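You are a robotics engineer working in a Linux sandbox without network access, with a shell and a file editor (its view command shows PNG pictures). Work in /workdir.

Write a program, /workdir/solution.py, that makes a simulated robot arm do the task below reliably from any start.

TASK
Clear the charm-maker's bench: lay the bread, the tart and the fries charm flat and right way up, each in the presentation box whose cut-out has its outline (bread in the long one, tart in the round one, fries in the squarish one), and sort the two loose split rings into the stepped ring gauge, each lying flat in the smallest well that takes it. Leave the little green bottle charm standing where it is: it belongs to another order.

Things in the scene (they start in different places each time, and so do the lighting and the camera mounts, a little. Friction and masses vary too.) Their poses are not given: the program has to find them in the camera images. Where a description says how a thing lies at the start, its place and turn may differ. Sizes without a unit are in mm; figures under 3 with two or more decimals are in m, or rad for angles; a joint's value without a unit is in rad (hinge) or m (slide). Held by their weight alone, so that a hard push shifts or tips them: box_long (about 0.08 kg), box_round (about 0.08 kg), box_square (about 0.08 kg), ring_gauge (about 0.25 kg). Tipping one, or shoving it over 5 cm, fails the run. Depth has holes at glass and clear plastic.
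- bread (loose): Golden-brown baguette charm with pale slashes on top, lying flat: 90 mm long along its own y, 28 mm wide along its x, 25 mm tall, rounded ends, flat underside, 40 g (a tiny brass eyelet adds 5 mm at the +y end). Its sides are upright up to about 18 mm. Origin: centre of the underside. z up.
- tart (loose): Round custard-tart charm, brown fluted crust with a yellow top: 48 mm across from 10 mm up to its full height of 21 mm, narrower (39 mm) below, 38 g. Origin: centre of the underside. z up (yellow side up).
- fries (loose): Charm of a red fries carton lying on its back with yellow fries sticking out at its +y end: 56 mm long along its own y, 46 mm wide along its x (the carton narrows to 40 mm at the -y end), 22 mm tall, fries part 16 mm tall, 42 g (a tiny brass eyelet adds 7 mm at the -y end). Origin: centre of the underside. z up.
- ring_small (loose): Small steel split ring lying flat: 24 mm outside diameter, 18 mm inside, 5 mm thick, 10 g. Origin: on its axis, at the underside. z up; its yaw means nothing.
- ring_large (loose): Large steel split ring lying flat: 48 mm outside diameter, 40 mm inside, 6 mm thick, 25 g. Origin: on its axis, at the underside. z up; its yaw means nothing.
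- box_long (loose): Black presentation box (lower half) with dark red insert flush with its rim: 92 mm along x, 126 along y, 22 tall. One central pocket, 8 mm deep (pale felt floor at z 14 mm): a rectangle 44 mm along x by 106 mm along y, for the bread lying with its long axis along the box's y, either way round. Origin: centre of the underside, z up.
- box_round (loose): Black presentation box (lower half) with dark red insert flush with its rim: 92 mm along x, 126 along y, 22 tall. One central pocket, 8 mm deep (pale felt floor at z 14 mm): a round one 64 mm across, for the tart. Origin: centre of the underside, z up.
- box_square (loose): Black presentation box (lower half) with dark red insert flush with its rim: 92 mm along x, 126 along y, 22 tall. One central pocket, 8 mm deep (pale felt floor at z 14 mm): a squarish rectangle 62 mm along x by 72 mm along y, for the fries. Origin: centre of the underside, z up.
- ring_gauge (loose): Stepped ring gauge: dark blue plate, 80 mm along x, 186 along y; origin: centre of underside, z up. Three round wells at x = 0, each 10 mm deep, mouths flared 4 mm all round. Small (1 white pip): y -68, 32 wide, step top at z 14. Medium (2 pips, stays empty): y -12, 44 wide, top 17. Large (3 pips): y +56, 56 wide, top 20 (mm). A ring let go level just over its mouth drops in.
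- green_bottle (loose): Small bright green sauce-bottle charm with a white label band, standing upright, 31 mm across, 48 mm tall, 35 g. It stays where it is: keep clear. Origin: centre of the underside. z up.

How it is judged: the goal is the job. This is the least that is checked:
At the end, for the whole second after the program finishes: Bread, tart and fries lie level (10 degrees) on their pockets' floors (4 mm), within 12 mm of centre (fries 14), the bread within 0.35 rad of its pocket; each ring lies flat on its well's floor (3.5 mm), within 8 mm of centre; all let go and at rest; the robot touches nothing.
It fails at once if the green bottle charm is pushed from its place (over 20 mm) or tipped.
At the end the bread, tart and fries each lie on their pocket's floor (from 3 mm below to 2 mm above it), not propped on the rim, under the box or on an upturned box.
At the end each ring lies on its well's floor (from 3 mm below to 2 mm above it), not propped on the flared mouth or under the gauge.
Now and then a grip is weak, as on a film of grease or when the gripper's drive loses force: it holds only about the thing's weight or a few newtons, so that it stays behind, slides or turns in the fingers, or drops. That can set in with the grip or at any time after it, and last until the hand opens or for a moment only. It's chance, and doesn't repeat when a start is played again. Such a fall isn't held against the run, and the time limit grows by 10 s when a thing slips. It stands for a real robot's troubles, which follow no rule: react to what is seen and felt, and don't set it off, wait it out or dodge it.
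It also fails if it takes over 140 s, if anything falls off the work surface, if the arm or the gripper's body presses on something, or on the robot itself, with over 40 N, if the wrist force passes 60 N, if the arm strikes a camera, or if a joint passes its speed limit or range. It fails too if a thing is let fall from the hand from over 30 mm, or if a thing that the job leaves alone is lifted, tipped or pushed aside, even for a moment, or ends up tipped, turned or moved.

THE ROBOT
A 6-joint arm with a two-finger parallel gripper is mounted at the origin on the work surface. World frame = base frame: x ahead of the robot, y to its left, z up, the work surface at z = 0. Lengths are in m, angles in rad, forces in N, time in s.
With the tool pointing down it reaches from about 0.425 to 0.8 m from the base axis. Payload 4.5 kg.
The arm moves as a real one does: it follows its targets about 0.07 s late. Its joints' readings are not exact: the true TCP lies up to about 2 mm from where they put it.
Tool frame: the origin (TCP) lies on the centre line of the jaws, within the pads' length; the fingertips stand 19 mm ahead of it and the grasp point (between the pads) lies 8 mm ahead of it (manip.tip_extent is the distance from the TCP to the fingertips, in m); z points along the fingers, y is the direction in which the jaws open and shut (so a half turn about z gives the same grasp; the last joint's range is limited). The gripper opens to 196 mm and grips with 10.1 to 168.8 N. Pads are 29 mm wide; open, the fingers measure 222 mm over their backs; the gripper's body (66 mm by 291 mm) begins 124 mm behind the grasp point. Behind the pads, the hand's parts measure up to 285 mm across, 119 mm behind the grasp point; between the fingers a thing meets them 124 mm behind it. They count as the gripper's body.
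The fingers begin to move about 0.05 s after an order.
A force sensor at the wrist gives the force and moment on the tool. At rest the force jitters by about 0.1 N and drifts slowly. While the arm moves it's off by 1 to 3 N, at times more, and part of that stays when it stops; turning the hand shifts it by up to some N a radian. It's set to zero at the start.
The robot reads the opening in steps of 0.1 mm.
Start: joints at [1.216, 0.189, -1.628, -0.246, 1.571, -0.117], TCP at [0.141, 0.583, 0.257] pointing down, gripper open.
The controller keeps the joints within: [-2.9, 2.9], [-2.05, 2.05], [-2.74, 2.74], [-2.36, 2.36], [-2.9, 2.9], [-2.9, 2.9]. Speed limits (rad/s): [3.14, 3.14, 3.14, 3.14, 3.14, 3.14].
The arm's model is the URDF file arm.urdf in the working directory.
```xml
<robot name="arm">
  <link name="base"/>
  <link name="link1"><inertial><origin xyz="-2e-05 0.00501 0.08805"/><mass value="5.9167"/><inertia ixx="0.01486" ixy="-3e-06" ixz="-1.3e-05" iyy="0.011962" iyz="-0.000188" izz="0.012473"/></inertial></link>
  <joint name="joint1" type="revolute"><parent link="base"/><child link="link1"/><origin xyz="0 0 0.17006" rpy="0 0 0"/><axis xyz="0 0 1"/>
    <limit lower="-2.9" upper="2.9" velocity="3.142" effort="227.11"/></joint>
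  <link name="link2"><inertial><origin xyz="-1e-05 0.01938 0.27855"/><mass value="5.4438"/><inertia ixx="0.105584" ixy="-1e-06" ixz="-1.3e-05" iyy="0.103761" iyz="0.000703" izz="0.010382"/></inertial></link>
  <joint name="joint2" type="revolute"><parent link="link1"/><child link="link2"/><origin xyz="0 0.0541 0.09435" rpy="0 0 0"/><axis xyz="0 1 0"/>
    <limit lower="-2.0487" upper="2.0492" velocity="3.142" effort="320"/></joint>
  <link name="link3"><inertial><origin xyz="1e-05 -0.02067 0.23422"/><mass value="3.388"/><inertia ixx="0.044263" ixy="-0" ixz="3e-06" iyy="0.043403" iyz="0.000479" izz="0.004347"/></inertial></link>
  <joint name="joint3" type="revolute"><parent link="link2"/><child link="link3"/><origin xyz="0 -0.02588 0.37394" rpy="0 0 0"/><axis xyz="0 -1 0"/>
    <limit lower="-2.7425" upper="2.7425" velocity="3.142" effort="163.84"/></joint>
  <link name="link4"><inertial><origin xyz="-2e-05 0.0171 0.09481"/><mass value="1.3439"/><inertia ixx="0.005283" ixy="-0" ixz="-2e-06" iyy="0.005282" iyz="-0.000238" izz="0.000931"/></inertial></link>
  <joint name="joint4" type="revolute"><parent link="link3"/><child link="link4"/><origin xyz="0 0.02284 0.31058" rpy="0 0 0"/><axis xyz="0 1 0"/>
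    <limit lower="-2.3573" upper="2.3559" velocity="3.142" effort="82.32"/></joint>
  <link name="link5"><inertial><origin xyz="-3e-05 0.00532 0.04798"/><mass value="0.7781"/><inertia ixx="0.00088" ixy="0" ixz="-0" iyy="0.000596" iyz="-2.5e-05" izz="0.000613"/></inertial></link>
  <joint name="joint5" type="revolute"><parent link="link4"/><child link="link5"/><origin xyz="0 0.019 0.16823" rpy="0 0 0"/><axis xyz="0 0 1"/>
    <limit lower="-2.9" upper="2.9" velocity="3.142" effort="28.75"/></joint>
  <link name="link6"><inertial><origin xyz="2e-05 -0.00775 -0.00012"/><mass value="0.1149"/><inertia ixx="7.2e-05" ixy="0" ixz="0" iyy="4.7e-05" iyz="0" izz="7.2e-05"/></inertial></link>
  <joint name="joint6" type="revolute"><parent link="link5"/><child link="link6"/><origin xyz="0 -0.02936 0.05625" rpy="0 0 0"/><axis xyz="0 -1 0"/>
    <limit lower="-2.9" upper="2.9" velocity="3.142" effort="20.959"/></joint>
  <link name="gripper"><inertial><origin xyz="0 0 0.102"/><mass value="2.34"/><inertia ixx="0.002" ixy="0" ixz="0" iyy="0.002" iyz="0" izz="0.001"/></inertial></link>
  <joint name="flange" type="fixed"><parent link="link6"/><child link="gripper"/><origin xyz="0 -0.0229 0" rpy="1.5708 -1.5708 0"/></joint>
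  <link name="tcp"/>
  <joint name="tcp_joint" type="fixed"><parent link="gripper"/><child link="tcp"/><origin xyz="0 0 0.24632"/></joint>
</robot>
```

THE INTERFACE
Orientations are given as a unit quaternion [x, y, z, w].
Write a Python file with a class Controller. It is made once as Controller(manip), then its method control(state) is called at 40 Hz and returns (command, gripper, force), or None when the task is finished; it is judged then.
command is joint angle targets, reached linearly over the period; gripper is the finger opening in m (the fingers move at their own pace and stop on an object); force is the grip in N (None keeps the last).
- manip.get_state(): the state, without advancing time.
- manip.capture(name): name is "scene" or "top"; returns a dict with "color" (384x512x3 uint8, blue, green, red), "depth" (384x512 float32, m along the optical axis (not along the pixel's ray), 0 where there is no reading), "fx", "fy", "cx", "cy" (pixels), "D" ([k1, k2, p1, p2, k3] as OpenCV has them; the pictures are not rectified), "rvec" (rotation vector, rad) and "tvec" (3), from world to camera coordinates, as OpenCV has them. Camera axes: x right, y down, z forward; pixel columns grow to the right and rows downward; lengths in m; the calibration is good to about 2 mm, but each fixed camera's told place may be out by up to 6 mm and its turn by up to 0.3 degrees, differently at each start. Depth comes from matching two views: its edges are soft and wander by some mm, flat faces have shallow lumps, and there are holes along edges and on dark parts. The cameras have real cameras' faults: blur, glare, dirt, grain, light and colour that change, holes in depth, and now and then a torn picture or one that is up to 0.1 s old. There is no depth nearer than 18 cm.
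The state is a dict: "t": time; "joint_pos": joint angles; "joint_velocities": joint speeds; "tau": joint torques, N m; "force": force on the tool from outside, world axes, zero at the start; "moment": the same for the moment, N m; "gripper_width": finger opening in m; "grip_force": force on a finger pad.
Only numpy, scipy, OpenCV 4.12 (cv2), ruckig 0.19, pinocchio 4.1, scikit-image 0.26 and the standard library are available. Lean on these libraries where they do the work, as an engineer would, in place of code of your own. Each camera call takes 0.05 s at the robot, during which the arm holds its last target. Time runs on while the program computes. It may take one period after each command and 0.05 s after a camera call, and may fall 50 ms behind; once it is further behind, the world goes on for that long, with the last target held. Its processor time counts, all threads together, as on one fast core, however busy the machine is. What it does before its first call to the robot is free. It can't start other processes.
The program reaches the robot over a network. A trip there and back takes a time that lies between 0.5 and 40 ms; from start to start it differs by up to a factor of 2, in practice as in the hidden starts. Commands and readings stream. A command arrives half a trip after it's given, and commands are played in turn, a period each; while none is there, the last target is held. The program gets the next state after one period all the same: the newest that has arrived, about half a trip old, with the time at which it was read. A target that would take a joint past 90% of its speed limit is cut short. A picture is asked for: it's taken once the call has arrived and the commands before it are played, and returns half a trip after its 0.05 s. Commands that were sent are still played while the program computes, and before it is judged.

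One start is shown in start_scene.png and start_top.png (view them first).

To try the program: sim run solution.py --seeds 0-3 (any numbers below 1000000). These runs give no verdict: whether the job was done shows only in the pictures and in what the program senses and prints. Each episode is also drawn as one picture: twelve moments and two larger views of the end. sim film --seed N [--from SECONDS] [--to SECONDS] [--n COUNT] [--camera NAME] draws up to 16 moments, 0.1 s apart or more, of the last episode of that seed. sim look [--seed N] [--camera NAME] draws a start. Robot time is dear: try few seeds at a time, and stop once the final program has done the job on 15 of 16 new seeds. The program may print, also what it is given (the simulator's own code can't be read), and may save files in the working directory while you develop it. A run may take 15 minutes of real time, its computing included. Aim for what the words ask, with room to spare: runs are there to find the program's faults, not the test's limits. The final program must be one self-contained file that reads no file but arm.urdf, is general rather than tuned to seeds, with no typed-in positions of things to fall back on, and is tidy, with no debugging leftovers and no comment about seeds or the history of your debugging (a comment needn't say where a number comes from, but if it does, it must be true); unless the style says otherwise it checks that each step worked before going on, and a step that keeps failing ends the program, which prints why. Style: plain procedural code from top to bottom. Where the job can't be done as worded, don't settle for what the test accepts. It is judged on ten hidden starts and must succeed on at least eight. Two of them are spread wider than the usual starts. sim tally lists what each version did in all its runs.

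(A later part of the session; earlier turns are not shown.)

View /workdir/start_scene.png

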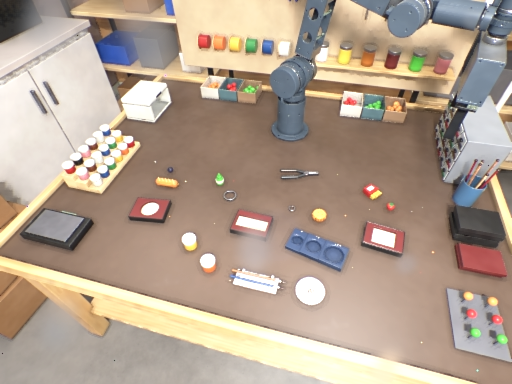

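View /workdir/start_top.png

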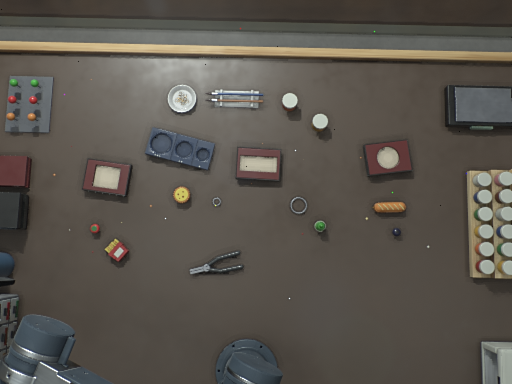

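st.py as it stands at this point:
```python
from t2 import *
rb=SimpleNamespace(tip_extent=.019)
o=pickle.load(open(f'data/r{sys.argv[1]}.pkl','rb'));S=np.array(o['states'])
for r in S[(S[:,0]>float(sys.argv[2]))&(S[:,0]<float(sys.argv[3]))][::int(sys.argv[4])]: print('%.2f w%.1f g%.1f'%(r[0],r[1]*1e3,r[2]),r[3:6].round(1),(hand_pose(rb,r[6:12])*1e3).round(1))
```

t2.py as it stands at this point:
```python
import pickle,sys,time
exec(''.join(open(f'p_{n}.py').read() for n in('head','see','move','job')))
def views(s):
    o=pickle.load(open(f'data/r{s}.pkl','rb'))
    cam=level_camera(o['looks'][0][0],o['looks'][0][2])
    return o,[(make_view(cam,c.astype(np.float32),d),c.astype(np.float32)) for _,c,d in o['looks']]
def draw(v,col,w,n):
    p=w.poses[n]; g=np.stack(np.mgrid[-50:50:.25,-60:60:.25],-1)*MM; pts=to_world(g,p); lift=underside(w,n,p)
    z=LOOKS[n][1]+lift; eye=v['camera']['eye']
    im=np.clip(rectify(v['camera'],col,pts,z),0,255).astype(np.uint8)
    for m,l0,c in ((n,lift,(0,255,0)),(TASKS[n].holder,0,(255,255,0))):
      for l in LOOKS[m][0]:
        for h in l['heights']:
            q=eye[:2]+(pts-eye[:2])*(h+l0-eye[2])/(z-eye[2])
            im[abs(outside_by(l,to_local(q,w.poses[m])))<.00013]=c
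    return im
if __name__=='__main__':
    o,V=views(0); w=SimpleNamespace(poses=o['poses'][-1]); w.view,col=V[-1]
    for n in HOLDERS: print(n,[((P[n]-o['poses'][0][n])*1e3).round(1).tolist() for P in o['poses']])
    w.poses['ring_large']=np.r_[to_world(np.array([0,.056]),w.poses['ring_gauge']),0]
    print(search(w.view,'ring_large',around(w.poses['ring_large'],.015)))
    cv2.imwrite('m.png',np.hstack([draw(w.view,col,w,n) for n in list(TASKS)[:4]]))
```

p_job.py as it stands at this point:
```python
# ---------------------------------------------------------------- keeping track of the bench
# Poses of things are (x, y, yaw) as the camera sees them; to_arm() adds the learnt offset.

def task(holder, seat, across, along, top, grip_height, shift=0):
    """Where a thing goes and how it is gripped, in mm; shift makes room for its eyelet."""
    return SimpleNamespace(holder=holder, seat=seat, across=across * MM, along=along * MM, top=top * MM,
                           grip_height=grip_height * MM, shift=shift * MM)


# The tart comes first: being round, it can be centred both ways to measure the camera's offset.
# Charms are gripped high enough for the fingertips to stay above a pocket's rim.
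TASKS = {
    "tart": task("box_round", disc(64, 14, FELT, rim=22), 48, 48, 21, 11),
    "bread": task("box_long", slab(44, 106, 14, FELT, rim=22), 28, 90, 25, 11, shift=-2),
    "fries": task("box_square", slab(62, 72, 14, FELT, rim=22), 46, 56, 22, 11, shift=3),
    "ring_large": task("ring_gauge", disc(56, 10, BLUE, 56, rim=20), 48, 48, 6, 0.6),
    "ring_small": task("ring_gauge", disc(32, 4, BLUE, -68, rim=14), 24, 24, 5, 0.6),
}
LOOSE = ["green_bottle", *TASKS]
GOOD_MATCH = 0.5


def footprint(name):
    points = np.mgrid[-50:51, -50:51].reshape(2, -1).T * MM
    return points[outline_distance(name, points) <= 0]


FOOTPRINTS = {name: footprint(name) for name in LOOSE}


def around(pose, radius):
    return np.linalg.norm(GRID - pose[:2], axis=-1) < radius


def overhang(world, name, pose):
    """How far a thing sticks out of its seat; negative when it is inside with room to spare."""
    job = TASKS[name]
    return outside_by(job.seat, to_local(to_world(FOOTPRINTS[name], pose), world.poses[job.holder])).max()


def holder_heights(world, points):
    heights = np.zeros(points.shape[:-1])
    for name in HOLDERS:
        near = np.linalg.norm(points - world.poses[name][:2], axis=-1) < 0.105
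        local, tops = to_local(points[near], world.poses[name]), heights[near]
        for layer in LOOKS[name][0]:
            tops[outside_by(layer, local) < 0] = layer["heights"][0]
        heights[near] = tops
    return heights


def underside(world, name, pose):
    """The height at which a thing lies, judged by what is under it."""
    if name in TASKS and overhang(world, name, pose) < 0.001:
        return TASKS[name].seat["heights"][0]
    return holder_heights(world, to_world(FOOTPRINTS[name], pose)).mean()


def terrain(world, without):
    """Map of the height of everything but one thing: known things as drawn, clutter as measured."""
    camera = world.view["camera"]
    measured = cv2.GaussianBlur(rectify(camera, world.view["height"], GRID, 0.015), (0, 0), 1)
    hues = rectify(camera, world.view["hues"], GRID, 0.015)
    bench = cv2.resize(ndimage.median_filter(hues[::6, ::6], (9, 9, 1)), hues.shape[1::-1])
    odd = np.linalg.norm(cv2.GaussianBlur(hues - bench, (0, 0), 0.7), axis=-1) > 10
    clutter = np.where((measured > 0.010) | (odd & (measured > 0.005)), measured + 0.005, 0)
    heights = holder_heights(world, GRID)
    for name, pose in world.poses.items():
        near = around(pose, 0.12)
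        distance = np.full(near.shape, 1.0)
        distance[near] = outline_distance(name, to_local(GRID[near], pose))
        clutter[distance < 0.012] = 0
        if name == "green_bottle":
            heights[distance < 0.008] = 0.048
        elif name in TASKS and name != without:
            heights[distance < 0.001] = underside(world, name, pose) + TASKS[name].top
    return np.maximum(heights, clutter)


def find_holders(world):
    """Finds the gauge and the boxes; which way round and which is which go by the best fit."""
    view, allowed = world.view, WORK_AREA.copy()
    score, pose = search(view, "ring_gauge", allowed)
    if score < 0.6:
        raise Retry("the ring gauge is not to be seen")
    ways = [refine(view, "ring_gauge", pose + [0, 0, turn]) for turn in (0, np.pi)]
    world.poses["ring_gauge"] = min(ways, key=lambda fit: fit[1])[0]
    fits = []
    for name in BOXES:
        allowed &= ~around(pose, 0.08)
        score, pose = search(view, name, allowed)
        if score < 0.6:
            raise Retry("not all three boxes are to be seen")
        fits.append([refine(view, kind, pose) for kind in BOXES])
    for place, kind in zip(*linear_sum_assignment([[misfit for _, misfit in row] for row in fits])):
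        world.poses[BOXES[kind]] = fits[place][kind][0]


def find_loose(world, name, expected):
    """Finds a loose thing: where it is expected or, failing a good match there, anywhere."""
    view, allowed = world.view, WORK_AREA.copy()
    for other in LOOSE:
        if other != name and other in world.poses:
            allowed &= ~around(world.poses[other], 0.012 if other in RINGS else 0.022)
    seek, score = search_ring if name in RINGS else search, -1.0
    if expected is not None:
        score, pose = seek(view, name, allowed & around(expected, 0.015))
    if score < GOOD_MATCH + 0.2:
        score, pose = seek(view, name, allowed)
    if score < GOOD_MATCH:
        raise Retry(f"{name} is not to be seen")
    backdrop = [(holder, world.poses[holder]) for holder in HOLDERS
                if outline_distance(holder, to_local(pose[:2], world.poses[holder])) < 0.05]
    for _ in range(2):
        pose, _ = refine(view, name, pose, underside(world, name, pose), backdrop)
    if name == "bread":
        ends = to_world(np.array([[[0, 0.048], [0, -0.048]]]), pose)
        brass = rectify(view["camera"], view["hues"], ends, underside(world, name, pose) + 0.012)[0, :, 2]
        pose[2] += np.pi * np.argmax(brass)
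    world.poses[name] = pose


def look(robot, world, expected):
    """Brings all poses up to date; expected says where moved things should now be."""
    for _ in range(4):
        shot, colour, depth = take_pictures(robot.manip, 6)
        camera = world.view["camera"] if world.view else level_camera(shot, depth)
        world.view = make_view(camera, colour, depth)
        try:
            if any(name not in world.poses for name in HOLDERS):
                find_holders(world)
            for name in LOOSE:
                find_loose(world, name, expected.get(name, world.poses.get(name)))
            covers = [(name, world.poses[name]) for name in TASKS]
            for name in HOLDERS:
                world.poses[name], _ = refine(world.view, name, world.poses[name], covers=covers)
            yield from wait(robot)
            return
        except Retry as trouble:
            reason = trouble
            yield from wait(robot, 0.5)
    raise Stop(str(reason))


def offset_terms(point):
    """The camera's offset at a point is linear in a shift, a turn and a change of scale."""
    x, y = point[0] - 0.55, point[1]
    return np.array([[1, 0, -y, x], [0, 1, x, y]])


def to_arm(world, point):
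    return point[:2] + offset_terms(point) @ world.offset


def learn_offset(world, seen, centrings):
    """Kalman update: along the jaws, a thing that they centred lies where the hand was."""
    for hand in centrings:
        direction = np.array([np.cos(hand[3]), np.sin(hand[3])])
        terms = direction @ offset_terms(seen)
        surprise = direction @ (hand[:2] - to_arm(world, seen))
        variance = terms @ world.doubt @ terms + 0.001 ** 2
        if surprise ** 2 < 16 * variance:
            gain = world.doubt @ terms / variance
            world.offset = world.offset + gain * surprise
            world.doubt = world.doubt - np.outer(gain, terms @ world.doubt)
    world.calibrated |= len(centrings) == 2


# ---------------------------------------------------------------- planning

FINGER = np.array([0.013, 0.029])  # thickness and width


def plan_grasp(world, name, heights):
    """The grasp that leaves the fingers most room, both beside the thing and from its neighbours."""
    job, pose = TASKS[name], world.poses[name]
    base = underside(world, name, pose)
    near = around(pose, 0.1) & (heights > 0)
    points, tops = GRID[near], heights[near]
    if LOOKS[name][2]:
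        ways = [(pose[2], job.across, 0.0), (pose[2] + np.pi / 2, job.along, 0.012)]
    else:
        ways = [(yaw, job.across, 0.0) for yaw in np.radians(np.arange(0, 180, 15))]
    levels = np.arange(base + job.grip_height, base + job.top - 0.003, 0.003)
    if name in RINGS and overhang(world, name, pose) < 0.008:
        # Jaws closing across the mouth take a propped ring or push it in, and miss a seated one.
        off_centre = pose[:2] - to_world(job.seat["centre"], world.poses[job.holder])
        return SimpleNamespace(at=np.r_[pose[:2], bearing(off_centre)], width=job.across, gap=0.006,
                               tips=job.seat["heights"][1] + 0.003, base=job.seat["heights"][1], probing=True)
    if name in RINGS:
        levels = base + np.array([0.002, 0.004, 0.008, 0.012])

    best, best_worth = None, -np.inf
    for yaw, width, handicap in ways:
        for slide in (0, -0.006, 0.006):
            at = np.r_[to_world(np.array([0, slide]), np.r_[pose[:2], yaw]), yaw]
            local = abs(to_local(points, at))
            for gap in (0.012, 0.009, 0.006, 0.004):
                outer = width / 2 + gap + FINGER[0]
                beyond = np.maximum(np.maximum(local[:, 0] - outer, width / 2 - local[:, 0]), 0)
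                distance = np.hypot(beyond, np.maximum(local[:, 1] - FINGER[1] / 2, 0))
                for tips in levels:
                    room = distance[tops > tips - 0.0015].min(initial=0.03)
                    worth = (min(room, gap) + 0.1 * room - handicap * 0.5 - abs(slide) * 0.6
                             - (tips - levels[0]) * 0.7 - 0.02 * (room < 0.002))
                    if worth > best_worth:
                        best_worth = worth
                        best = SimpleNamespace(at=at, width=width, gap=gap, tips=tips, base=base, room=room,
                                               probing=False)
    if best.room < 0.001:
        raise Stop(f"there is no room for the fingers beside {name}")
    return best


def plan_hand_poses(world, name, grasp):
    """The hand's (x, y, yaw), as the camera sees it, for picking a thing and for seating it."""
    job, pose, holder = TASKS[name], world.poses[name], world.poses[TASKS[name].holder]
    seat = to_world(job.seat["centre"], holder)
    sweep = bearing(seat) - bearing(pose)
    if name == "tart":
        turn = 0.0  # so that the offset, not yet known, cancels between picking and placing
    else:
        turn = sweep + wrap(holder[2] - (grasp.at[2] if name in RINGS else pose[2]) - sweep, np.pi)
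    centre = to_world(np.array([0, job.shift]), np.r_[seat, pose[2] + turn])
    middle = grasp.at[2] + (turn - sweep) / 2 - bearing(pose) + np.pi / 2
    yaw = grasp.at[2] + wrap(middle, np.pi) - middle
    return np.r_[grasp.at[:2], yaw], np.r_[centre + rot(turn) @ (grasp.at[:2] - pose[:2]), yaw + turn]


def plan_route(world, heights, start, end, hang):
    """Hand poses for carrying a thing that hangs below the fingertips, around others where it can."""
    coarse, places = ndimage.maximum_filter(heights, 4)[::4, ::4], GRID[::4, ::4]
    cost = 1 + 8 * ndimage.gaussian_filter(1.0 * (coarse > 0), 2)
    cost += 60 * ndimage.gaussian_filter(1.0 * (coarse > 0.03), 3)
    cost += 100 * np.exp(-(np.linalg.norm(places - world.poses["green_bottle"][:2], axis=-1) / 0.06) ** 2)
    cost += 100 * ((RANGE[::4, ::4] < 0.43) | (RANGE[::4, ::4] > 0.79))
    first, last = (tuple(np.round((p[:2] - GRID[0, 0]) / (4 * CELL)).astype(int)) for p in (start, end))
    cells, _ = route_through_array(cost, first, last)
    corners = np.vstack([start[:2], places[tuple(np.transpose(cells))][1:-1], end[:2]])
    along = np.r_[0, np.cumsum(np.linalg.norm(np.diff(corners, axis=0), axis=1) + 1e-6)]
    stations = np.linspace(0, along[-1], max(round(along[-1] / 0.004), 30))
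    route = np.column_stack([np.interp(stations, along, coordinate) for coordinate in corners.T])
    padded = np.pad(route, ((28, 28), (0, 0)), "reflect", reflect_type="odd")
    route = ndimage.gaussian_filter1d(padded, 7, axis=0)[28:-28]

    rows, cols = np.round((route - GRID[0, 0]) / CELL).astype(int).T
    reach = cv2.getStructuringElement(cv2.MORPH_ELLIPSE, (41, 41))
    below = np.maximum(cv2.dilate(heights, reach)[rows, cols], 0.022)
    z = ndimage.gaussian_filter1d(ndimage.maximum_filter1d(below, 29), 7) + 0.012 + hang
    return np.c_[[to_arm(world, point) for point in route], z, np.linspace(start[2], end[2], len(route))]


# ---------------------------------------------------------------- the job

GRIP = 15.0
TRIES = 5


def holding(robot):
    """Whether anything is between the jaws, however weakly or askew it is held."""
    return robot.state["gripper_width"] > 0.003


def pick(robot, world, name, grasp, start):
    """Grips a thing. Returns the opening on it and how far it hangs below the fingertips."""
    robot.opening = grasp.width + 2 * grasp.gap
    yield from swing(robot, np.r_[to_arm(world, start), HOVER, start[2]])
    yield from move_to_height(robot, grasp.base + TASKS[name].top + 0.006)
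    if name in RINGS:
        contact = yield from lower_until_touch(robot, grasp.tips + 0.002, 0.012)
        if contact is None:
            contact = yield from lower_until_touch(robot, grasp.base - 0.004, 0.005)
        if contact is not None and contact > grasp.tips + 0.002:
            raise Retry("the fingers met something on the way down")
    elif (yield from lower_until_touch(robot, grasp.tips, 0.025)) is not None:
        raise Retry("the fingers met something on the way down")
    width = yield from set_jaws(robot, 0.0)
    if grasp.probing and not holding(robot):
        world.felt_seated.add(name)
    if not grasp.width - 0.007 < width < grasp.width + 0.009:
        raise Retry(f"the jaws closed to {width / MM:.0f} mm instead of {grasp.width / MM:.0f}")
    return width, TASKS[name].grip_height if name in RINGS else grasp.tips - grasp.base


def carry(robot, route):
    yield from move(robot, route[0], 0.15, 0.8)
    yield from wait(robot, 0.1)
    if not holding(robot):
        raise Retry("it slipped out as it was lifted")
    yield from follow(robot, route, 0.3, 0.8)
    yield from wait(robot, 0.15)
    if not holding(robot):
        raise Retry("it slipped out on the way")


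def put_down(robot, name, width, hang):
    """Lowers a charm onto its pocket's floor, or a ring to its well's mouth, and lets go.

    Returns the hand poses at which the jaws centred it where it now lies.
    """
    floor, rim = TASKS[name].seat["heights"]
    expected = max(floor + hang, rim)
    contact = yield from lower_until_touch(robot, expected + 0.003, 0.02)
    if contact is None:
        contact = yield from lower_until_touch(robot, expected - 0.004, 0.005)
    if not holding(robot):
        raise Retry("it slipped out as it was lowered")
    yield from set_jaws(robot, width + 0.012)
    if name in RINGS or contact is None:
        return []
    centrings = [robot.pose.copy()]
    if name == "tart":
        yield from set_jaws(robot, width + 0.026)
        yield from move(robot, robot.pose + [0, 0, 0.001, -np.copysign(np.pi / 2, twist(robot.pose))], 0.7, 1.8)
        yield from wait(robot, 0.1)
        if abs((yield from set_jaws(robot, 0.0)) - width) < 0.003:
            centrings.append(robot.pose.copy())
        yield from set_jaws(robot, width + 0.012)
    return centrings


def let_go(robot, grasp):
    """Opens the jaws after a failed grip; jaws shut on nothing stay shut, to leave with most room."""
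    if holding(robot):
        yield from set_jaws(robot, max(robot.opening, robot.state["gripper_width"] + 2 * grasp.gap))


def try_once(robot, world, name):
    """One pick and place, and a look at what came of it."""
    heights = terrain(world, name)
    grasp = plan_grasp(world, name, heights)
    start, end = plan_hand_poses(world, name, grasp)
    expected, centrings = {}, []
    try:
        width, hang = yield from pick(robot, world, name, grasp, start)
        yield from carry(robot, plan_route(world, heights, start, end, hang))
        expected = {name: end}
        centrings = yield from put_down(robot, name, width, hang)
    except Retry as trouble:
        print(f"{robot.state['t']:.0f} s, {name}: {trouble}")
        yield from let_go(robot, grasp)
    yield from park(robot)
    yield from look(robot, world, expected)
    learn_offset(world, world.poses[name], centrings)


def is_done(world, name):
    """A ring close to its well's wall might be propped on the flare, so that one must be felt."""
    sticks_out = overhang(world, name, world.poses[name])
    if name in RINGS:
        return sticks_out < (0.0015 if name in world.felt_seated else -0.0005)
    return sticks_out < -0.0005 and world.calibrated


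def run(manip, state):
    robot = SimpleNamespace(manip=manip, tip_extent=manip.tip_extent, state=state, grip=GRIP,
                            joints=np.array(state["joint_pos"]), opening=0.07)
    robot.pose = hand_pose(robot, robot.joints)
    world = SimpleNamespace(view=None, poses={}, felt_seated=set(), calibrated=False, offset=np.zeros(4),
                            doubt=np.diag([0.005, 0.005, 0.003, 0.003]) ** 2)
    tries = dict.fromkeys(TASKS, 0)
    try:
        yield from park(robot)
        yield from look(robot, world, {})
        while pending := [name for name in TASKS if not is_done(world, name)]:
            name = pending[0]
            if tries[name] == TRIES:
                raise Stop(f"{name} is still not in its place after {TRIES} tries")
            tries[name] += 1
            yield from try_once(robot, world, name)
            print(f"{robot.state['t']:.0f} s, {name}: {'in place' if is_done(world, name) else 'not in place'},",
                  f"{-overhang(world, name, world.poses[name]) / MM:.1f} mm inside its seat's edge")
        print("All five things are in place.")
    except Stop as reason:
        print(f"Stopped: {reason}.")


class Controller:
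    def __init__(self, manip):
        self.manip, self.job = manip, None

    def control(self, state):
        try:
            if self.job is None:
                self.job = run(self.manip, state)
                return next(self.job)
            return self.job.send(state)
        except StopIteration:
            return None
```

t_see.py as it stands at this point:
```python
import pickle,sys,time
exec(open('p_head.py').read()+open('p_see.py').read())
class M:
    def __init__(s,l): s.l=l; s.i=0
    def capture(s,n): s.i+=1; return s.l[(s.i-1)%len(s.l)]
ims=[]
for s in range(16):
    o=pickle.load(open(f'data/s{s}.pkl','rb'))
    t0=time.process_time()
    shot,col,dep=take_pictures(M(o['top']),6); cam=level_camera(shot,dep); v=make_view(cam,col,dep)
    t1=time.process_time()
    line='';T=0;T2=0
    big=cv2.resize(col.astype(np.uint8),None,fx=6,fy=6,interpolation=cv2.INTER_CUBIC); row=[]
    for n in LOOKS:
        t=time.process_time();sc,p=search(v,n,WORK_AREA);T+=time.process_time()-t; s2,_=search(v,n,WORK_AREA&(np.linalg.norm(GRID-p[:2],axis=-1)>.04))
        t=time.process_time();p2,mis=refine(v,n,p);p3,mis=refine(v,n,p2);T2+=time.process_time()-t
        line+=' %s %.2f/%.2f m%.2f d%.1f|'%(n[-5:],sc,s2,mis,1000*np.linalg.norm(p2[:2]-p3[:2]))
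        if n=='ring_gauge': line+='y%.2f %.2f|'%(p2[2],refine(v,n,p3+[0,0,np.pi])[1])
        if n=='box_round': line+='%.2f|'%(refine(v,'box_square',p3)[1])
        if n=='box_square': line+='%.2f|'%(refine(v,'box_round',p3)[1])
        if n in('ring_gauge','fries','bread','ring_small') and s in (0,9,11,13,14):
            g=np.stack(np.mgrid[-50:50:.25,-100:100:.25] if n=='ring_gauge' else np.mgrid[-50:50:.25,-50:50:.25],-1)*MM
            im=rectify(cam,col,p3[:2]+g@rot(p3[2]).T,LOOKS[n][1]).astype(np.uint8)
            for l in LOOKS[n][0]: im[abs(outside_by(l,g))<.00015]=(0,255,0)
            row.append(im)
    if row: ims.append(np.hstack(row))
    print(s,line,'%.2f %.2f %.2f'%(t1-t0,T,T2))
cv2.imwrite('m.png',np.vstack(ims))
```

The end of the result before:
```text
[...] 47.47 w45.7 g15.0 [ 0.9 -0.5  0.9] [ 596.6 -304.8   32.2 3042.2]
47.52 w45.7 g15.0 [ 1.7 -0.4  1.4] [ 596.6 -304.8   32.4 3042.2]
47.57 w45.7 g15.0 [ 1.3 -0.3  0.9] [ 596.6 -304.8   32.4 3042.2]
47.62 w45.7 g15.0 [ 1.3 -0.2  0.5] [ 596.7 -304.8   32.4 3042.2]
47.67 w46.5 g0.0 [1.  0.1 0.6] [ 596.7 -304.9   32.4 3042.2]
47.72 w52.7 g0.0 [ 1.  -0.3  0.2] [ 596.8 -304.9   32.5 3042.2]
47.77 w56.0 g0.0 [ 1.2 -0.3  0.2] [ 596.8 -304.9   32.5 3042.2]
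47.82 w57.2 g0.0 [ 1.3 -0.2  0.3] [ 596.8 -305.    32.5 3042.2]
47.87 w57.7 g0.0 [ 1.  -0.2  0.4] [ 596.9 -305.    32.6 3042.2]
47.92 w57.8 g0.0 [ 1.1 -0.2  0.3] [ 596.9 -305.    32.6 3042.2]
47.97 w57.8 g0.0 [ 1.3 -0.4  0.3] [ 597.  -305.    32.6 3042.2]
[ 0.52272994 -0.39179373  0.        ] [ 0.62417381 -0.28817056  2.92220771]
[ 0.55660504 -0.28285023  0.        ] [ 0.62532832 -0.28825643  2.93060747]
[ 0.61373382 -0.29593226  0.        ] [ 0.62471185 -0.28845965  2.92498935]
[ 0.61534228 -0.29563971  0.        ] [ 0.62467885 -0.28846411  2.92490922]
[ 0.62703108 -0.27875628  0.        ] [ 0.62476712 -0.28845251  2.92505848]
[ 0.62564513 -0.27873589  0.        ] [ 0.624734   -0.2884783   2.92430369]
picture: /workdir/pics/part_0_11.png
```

```bash
cd /workdir; python3 st.py 9 15.6 19.3 5; echo; python3 st.py 10 41.6 46.3 6; echo;  python3 st.py 11 26.3 28 3
```

```text
15.62 w72.0 g0.0 [-2.2  0.3  1. ] [ 460.6  -76.2   26.6 3141.5]
15.75 w72.0 g0.0 [-2.6  0.4  0.3] [ 460.4  -76.2   23.4 3141.5]
15.88 w72.0 g0.0 [-1.9 -0.3 -0.3] [ 460.3  -76.1   20.1 3141.6]
16.00 w72.0 g0.0 [-2.6  0.6  0. ] [ 460.2  -76.1   16.9 3141.6]
16.12 w72.0 g0.0 [-2.4  0.9 -0.6] [ 460.2  -76.1   13.8 3141.6]
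16.25 w72.0 g0.0 [-2.4  0.6 -0.8] [ 460.1  -76.    11.1 3141.6]
16.38 w71.2 g0.0 [-2.7  0.3 -0.4] [  460.1   -76.1    10.9 -3141.6]
16.50 w49.8 g0.0 [-2.7  0.1 -0.1] [  460.1   -76.1    10.9 -3141.6]
16.62 w47.5 g15.0 [-2.5 -0.  -0.1] [  460.1   -76.1    10.9 -3141.6]
16.75 w47.5 g15.0 [-2.6  0.1 -1.2] [ 460.   -76.    11.  3141.6]
16.88 w47.5 g15.0 [-2.5  0.  -2.8] [ 459.1  -75.8   15.2 3141.6]
17.00 w47.5 g15.0 [-3.3 -0.5 -2.3] [ 459.6  -75.9   25.9 3141.6]
17.12 w47.5 g15.0 [-1.2  0.1 -0.3] [  459.8   -76.     37.2 -3141.6]
17.25 w47.5 g15.0 [-2.6  0.6  0.1] [  460.1   -76.1    43.9 -3141.6]
17.38 w47.5 g15.0 [-2.3  0.2 -0.7] [  460.    -76.     44.8 -3141.6]
17.50 w47.5 g15.0 [-2.6 -0.1 -0.9] [  460.    -76.     44.8 -3141.6]
17.62 w47.5 g15.0 [-3.6  1.1 -0.2] [  463.4   -78.5    45.5 -3141.5]
17.75 w47.5 g15.0 [-3.5  0.3 -0.7] [  474.9   -88.5    45.5 -3141.1]
17.88 w47.5 g15.0 [-2.1  0.9 -2.2] [  497.1  -104.3    45.5 -3141.4]
18.00 w47.5 g15.0 [-0.1  0.1 -1.6] [  526.2  -122.5    45.6 -3141.5]
18.12 w47.5 g15.0 [-4.4 -2.3 -1. ] [  554.4  -143.3    45.6 -3141.4]
18.25 w47.5 g15.0 [-2.6 -1.6  1.2] [ 582.  -160.9   45.6 3141.2]
18.38 w47.5 g15.0 [-3.2 -1.2  0.1] [ 610.2 -169.4   45.6 3141.3]
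18.50 w47.5 g15.0 [-1.5  0.2 -0.1] [ 633.3 -171.6   45.6 3141.4]
18.62 w47.5 g15.0 [-1.3 -0.3 -1. ] [  646.6  -172.3    45.5 -3141.5]
18.75 w47.5 g15.0 [-1.7  0.2 -0.6] [ 650.7 -172.3   45.3 3141.6]
18.88 w47.5 g15.0 [-2.4  0.5 -0.6] [ 650.8 -172.1   45.2 3141.5]
19.00 w47.5 g15.0 [-2.5  0.3 -0.5] [ 650.8 -172.    45.1 3141.5]
19.12 w47.8 g3.9 [-2.5  0.  -0.2] [ 650.8 -171.9   45.  3141.6]
19.25 w47.1 g15.0 [-2.4 -0.5 -0.9] [  651.2  -172.     43.3 -3141.6]

41.62 w64.1 g0.0 [ 0.4  0.1 -1.4] [  481.4   218.4    27.8 -1840.8]
41.77 w64.1 g0.0 [0.7 0.2 0. ] [  481.8   218.4    28.  -1840.8]
41.92 w64.1 g0.0 [ 0.4 -0.2  0.1] [  482.3   218.6    26.6 -1840.8]
42.07 w64.1 g0.0 [1.1 0.5 0.4] [  481.9   218.4    22.5 -1840.8]
42.22 w64.1 g0.0 [1.  0.5 0.4] [  481.9   218.4    18.6 -1840.8]
42.37 w64.1 g0.0 [ 0.6  0.3 -0.5] [  481.8   218.4    14.8 -1840.8]
42.52 w64.1 g0.0 [ 0.7  0.8 -0.3] [  481.7   218.4    11.2 -1840.8]
42.67 w60.3 g0.0 [0.8 0.7 0.2] [  481.7   218.4    10.9 -1840.8]
42.82 w45.9 g15.0 [0.9 0.5 0.3] [  481.7   218.4    10.9 -1840.8]
42.97 w45.9 g15.0 [ 1.2  0.9 -0.4] [  481.7   218.4    10.9 -1840.8]
43.12 w45.9 g15.0 [ 0.   1.3 -1.9] [  480.6   218.     16.3 -1840.8]
43.27 w45.9 g15.0 [1.  1.  0.2] [  481.4   218.2    32.2 -1840.8]
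43.42 w45.9 g15.0 [0.4 0.4 0.9] [  481.9   218.4    43.5 -1840.8]
43.57 w45.9 g15.0 [ 0.4  0.4 -0.5] [  481.6   218.3    44.7 -1840.8]
43.72 w45.9 g15.0 [-0.   0.7 -1. ] [  482.    218.     44.9 -1841.6]
43.87 w45.9 g15.0 [-0.8  2.1 -0.3] [  490.3   210.5    45.6 -1865.6]
44.02 w45.9 g15.0 [-2.3  2.4 -0.7] [  512.6   192.3    45.4 -1931.6]
44.17 w45.9 g15.0 [ 0.9  1.5 -0.9] [  550.8   173.     45.5 -2030.5]
44.32 w45.9 g15.0 [1.2 0.9 0.4] [  587.7   147.6    45.5 -2132.3]
44.47 w45.9 g15.0 [ 2.5 -1.8 -0.6] [  613.3   111.2    45.5 -2234.5]
44.62 w45.9 g15.0 [6.3 0.7 2. ] [  620.7    67.     44.9 -2335.6]
44.77 w45.9 g2.9 [ 5.8 -0.7  1.9] [  616.8    22.2    44.4 -2435.6]
44.92 w45.7 g15.0 [ 4.7 -1.1 -1.2] [  596.3   -17.5    44.4 -2538.2]
45.07 w45.7 g15.0 [ 0.1 -0.8 -1.5] [  567.9   -52.3    44.3 -2637.6]
45.22 w45.7 g15.0 [-0.3 -0.7 -0.4] [  552.8   -93.7    44.4 -2739.8]
45.37 w45.7 g15.0 [-1.2 -0.8  2. ] [  551.7  -138.8    45.4 -2838.3]
45.52 w45.7 g15.0 [-0.4 -0.7  0. ] [  560.   -182.6    45.4 -2940. ]
45.67 w45.7 g15.0 [2.8 1.8 3.8] [  583.2  -220.6    45.5 -3041.4]
45.82 w45.7 g15.0 [ 2.5 -0.7 -0.2] [  598.4  -260.5    45.5 -3140.1]
45.97 w45.7 g15.0 [ 1.7 -0.3  1.4] [ 598.4 -291.7   45.3 3073.5]
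46.12 w45.7 g15.0 [ 1.8 -2.5 -1.1] [ 597.  -304.6   45.1 3044.6]
46.27 w45.7 g15.0 [ 1.5 -0.5 -0.3] [ 596.9 -305.5   45.  3042.2]

26.31 w72.0 g0.0 [-0.4  0.7  1.4] [ 619.8 -287.4   41.2 3141.5]
26.38 w72.0 g0.0 [-0.4  0.3  0.1] [ 619.7 -287.4   39.3 3141.5]
26.46 w72.0 g0.0 [-0.2  1.5  1.1] [ 619.5 -287.2   37.1 3141.5]
26.53 w72.0 g0.0 [0.5 1.5 0.6] [ 619.4 -287.2   35.  3141.5]
26.61 w72.0 g0.0 [0.3 1.3 0.4] [ 619.3 -287.2   33.1 3141.5]
26.68 w72.0 g0.0 [-0.2  1.  -0.1] [ 619.3 -287.1   31.1 3141.5]
26.76 w72.0 g0.0 [0.5 1.8 0.4] [ 619.3 -287.1   29.2 3141.5]
26.83 w72.0 g0.0 [0.  1.4 0.2] [ 619.3 -287.1   27.3 3141.5]
26.91 w72.0 g0.0 [-0.1  1.6 -0.7] [ 619.2 -287.    25.8 3141.5]
26.98 w72.0 g0.0 [ 0.1  1.4 -0. ] [ 619.2 -287.    25.6 3141.5]
27.06 w68.4 g0.0 [0.1 1.1 0.1] [ 619.2 -287.1   25.6 3141.5]
27.13 w55.0 g0.0 [0.  1.2 0. ] [ 619.2 -287.1   25.6 3141.5]
27.21 w47.5 g15.0 [-0.2  1.5 -0.1] [ 619.2 -287.1   25.6 3141.5]
27.28 w47.5 g15.0 [0.1 1.6 0.1] [ 619.2 -287.1   25.6 3141.5]
27.36 w47.5 g15.0 [ 0.1  1.5 -0.1] [ 619.2 -287.1   25.6 3141.5]
27.43 w47.8 g3.1 [ 0.1  1.7 -2.1] [ 618.7 -286.8   25.9 3141.5]
27.51 w47.8 g2.8 [-0.9  1.1 -1.9] [ 618.2 -286.5   29.4 3141.5]
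27.58 w42.2 g0.0 [ 0.   0.9 -1.4] [ 618.7 -286.8   36.  3141.5]
27.66 w11.8 g0.0 [-0.2  0.2  1.1] [ 619.5 -287.2   42.3 3141.5]
27.73 w2.4 g0.0 [0.1 1.  1.4] [ 619.7 -287.4   45.2 3141.5]
27.81 w0.4 g0.0 [-0.3  1.3 -0.1] [ 619.5 -287.3   45.3 3141.5]
27.88 w0.4 g0.0 [ 0.2  1.5 -0. ] [ 619.4 -287.2   45.2 3141.5]
27.96 w0.4 g0.0 [-0.2  1.5 -1.1] [ 619.1 -287.    45.2 3141.5]
```

```bash
cd /workdir; python3 - <<'E'
s=open('p_job.py').read()
a=s.index('def put_down'); b=s.index('def let_go')
s=s[:a]+'''def put_down(robot, name, width, hang):
    """Lowers a charm onto its pocket's floor, or a ring to its well's mouth, and lets go.

    Returns whether it was felt to touch down.
    """
    floor, rim = TASKS[name].seat["heights"]
    expected = max(floor + hang, rim)
    contact = yield from lower_until_touch(robot, expected + 0.003, 0.02)
    if contact is None:
        contact = yield from lower_until_touch(robot, expected - 0.004, 0.005)
    if not holding(robot):
        raise Retry("it slipped out as it was lowered")
    yield from set_jaws(robot, width + 0.012)
    return contact is not None


def centre_crosswise(robot, world, name):
    """Centres a seated round charm with the jaws at right angles to before. Returns the hand's pose."""
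    job = TASKS[name]
    floor = job.seat["heights"][0]
    robot.opening = job.across + 0.028
    yield from move_to_height(robot, floor + job.top + 0.010)
    yaw = robot.pose[3] - np.copysign(np.pi / 2, twist(robot.pose))
    yield from move(robot, np.r_[to_arm(world, seat_centre(world, name)), robot.pose[2], yaw], 0.7, 1.8)
    if (yield from lower_until_touch(robot, floor + job.grip_height + 0.001, 0.025)) is not None:
        raise Retry("the fingers met something while centring it")
    if abs((yield from set_jaws(robot, 0.0)) - job.across) > 0.002:
        raise Retry("the jaws did not close on it squarely")
    yield from set_jaws(robot, job.across + 0.012)
    return robot.pose.copy()


'''+s[b:]
s=s.replace('''        centrings = yield from put_down(robot, name, width, hang)
''','''        if (yield from put_down(robot, name, width, hang)) and name not in RINGS:
            released = robot.pose.copy()
            centrings = [released, (yield from centre_crosswise(robot, world, name))] if name == "tart" else [released]
''')
s=s.replace('''def overhang(''','''def seat_centre(world, name):
    return to_world(TASKS[name].seat["centre"], world.poses[TASKS[name].holder])


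def overhang(''')
s=s.replace('pose[:2] - to_world(job.seat["centre"], world.poses[job.holder])','pose[:2] - seat_centre(world, name)').replace('seat = to_world(job.seat["centre"], holder)','seat = seat_centre(world, name)')
a=s.index('def learn_offset'); b=s.index('# ---------------------------------------------------------------- planning')
s=s[:a]+'''def learn_offset(world, seen, centrings):
    """Kalman update: along the jaws, a thing that they centred lies where the hand was."""
    if len(centrings) == 2:
        world.doubt, world.calibrated = OFFSET_DOUBT, True
    for hand in centrings:
        direction = np.array([np.cos(hand[3]), np.sin(hand[3])])
        terms = direction @ offset_terms(seen)
        surprise = direction @ (hand[:2] - to_arm(world, seen))
        variance = terms @ world.doubt @ terms + 0.001 ** 2
        if surprise ** 2 > 12 * variance:
            world.doubt = OFFSET_DOUBT  # either reading may be wrong: the next one decides
            continue
        gain = world.doubt @ terms / variance
        world.offset = world.offset + gain * surprise
        world.doubt = world.doubt - np.outer(gain, terms @ world.doubt)


'''+s[b:]
s=s.replace('''GOOD_MATCH = 0.5
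''','''GOOD_MATCH = 0.5
OFFSET_DOUBT = np.diag([0.005, 0.005, 0.003, 0.003]) ** 2  # covariance of the terms in offset_terms()
''').replace('doubt=np.diag([0.005, 0.005, 0.003, 0.003]) ** 2)','doubt=OFFSET_DOUBT)')
s=s.replace('''        ends = to_world(np.array([[[0, 0.048], [0, -0.048]]]), pose)
        brass = rectify(view["camera"], view["hues"], ends, underside(world, name, pose) + 0.012)[0, :, 2]
        pose[2] += np.pi * np.argmax(brass)
    world.poses[name] = pose
''','''        brass = [hues_on(world, name, pose, y, 0.012, 0)[2] for y in (0.048, -0.048)]
        pose[2] += np.pi * np.argmax(brass)
    world.poses[name] = pose


def hues_on(world, name, pose, y, z, reach):
    """Mean brightness, redness and yellowness of a patch on a thing's own y axis."""
    patch = np.stack(np.meshgrid(*[np.linspace(-reach, reach, 5)] * 2), -1) + [0, y]
    return rectify(world.view["camera"], world.view["hues"], to_world(patch, pose),
                   underside(world, name, pose) + z).mean(axis=(0, 1))


def upside_down(world, name):
    """Whether the tart shows crust in place of custard, or the carton red in place of its label."""
    pose = world.poses[name]
    if name == "tart":
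        _, red, yellow = hues_on(world, name, pose, 0, 0.021, 0.010)
        return red > 0.6 * yellow
    if name == "fries":
        return hues_on(world, name, pose, -0.011, 0.022, 0.004)[1] > 0.7 * hues_on(world, name, pose, 0.004, 0.022, 0.003)[1]
    return False
''')
open('p_job.py','w').write(s)
E
cat > t6.py <<'E'
from t2 import *
for s in map(int,sys.argv[1:]):
    o,V=views(s); 
    for k in (0,len(o['poses'])-1):
        w=SimpleNamespace(poses=o['poses'][k],view=V[k][0]); l=''
        for n in LOOSE:
            al=WORK_AREA.copy()
            for m in LOOSE:
                if m!=n: al&=~around(w.poses[m],.022)
            f=search_ring if n in RINGS else search
            l+=' %s %.2f/%.2f'%(n[-5:],f(w.view,n,al&around(w.poses[n],.015))[0],f(w.view,n,al&~around(w.poses[n],.05))[0])
        t=hues_on(w,'tart',w.poses['tart'],0,.021,.01); p=w.poses['fries']
        print(s,l,'tart %.2f fries %.2f'%(t[1]/t[2],hues_on(w,'fries',p,-.011,.022,.004)[1]/hues_on(w,'fries',p,.004,.022,.003)[1]), 'crust %.2f'%(lambda h:h[1]/h[2])(hues_on(w,'tart',w.poses['tart'],.0215,.02,.001)),'eye',[round(float(hues_on(w,'bread',w.poses['bread'],y,.012,0)[2])) for y in (.048,-.048)])
E
OMP_NUM_THREADS=1 python3 t6.py 0 1 3 4 5 6 7 8 9 10 11
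```

```text
0  ottle 0.92/0.53 tart 0.97/0.59 bread 0.95/0.51 fries 0.89/0.52 large 0.85/0.00 small 0.90/0.02 tart 0.10 fries -0.03 crust 0.75 eye [24, 11]
0  ottle 0.93/0.55 tart 0.87/0.55 bread 0.78/0.50 fries 0.77/0.52 large 0.89/0.00 small 0.87/0.03 tart 0.08 fries -0.01 crust 0.62 eye [18, 14]
1  ottle 0.90/0.55 tart 0.95/0.53 bread 0.94/0.53 fries 0.95/0.52 large 0.78/0.03 small 0.87/0.01 tart 0.12 fries -0.13 crust 0.65 eye [20, 8]
1  ottle 0.89/0.56 tart 0.89/0.59 bread 0.83/0.53 fries 0.90/0.53 large 0.88/0.00 small 0.84/0.01 tart 0.09 fries -0.15 crust 0.64 eye [22, 11]
3  ottle 0.88/0.56 tart 0.97/0.54 bread 0.92/0.52 fries 0.94/0.52 large 0.89/0.00 small 0.82/0.40 tart 0.10 fries -0.07 crust 0.67 eye [24, 9]
3  ottle 0.88/0.54 tart 0.90/0.52 bread 0.84/0.49 fries 0.87/0.51 large 0.89/0.00 small 0.84/0.46 tart 0.10 fries -0.04 crust 0.58 eye [24, 20]
4  ottle 0.91/0.59 tart 0.97/0.58 bread 0.93/0.53 fries 0.92/0.52 large 0.88/0.00 small 0.80/0.01 tart 0.19 fries -0.00 crust 0.60 eye [23, 21]
4  ottle 0.90/0.56 tart 0.93/0.56 bread 0.85/0.48 fries 0.88/0.51 large 0.89/0.00 small 0.83/0.03 tart 0.20 fries -0.00 crust 0.64 eye [22, 15]
5  ottle 0.88/0.60 tart 0.94/0.52 bread 0.89/0.54 fries 0.91/0.51 large 0.85/0.00 small 0.82/0.03 tart 0.05 fries -0.04 crust 0.61 eye [30, 3]
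5  ottle 0.88/0.57 tart 0.89/0.55 bread 0.76/0.49 fries 0.84/0.51 large 0.87/0.00 small 0.84/0.14 tart 0.06 fries -0.08 crust 0.62 eye [5, 25]
6  ottle 0.92/0.54 tart 0.96/0.57 bread 0.93/0.53 fries 0.92/0.55 large 0.90/0.10 small 0.88/0.07 tart 0.26 fries 0.03 crust 0.79 eye [14, 7]
6  ottle 0.92/0.53 tart 0.90/0.56 bread 0.86/0.52 fries 0.87/0.56 large 0.89/0.01 small 0.85/0.18 tart 0.25 fries 0.02 crust 0.71 eye [22, 16]
7  ottle 0.92/0.58 tart 0.95/0.54 bread 0.91/0.50 fries 0.94/0.48 large 0.84/0.00 small 0.85/0.04 tart 0.17 fries -0.00 crust 0.72 eye [26, 14]
7  ottle 0.92/0.59 tart 0.90/0.55 bread 0.79/0.49 fries 0.87/0.48 large 0.88/0.00 small 0.83/0.02 tart 0.15 fries -0.01 crust 0.66 eye [25, 20]
8  ottle 0.84/0.58 tart 0.95/0.59 bread 0.93/0.53 fries 0.92/0.55 large 0.90/0.00 small 0.82/0.02 tart 0.20 fries 0.01 crust 0.67 eye [13, 12]
8  ottle 0.87/0.56 tart 0.92/0.58 bread 0.84/0.56 fries 0.90/0.55 large 0.90/0.00 small 0.84/0.01 tart 0.21 fries 0.02 crust 0.71 eye [24, 13]
9  ottle 0.89/0.51 tart 0.77/0.57 bread 0.79/0.51 fries 0.85/0.45 large 0.92/0.03 small 0.84/0.20 tart 0.01 fries -0.00 crust 0.21 eye [23, 22]
9  ottle 0.90/0.54 tart 0.72/0.54 bread 0.68/0.45 fries 0.73/0.45 large 0.93/0.01 small 0.87/0.47 tart 0.03 fries -0.00 crust 0.28 eye [32, 29]
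10  ottle 0.87/0.55 tart 0.97/0.55 bread 0.94/0.52 fries 0.93/0.51 large 0.86/0.06 small 0.75/0.07 tart 0.12 fries -0.01 crust 0.67 eye [20, 8]
10  ottle 0.89/0.56 tart 0.78/0.59 bread 0.73/0.50 fries 0.82/0.51 large 0.90/0.00 small 0.85/0.02 tart 0.06 fries -0.01 crust 0.52 eye [23, 18]
11  ottle 0.87/0.55 tart 0.81/0.48 bread 0.76/0.53 fries 0.93/0.51 large 0.88/0.00 small 0.85/0.21 tart 0.02 fries -0.02 crust 0.32 eye [21, 14]
11  ottle 0.87/0.55 tart 0.79/0.55 bread 0.92/0.53 fries 0.91/0.50 large 0.88/0.00 small 0.86/0.17 tart 0.04 fries -0.06 crust 0.51 eye [18, 6]
```

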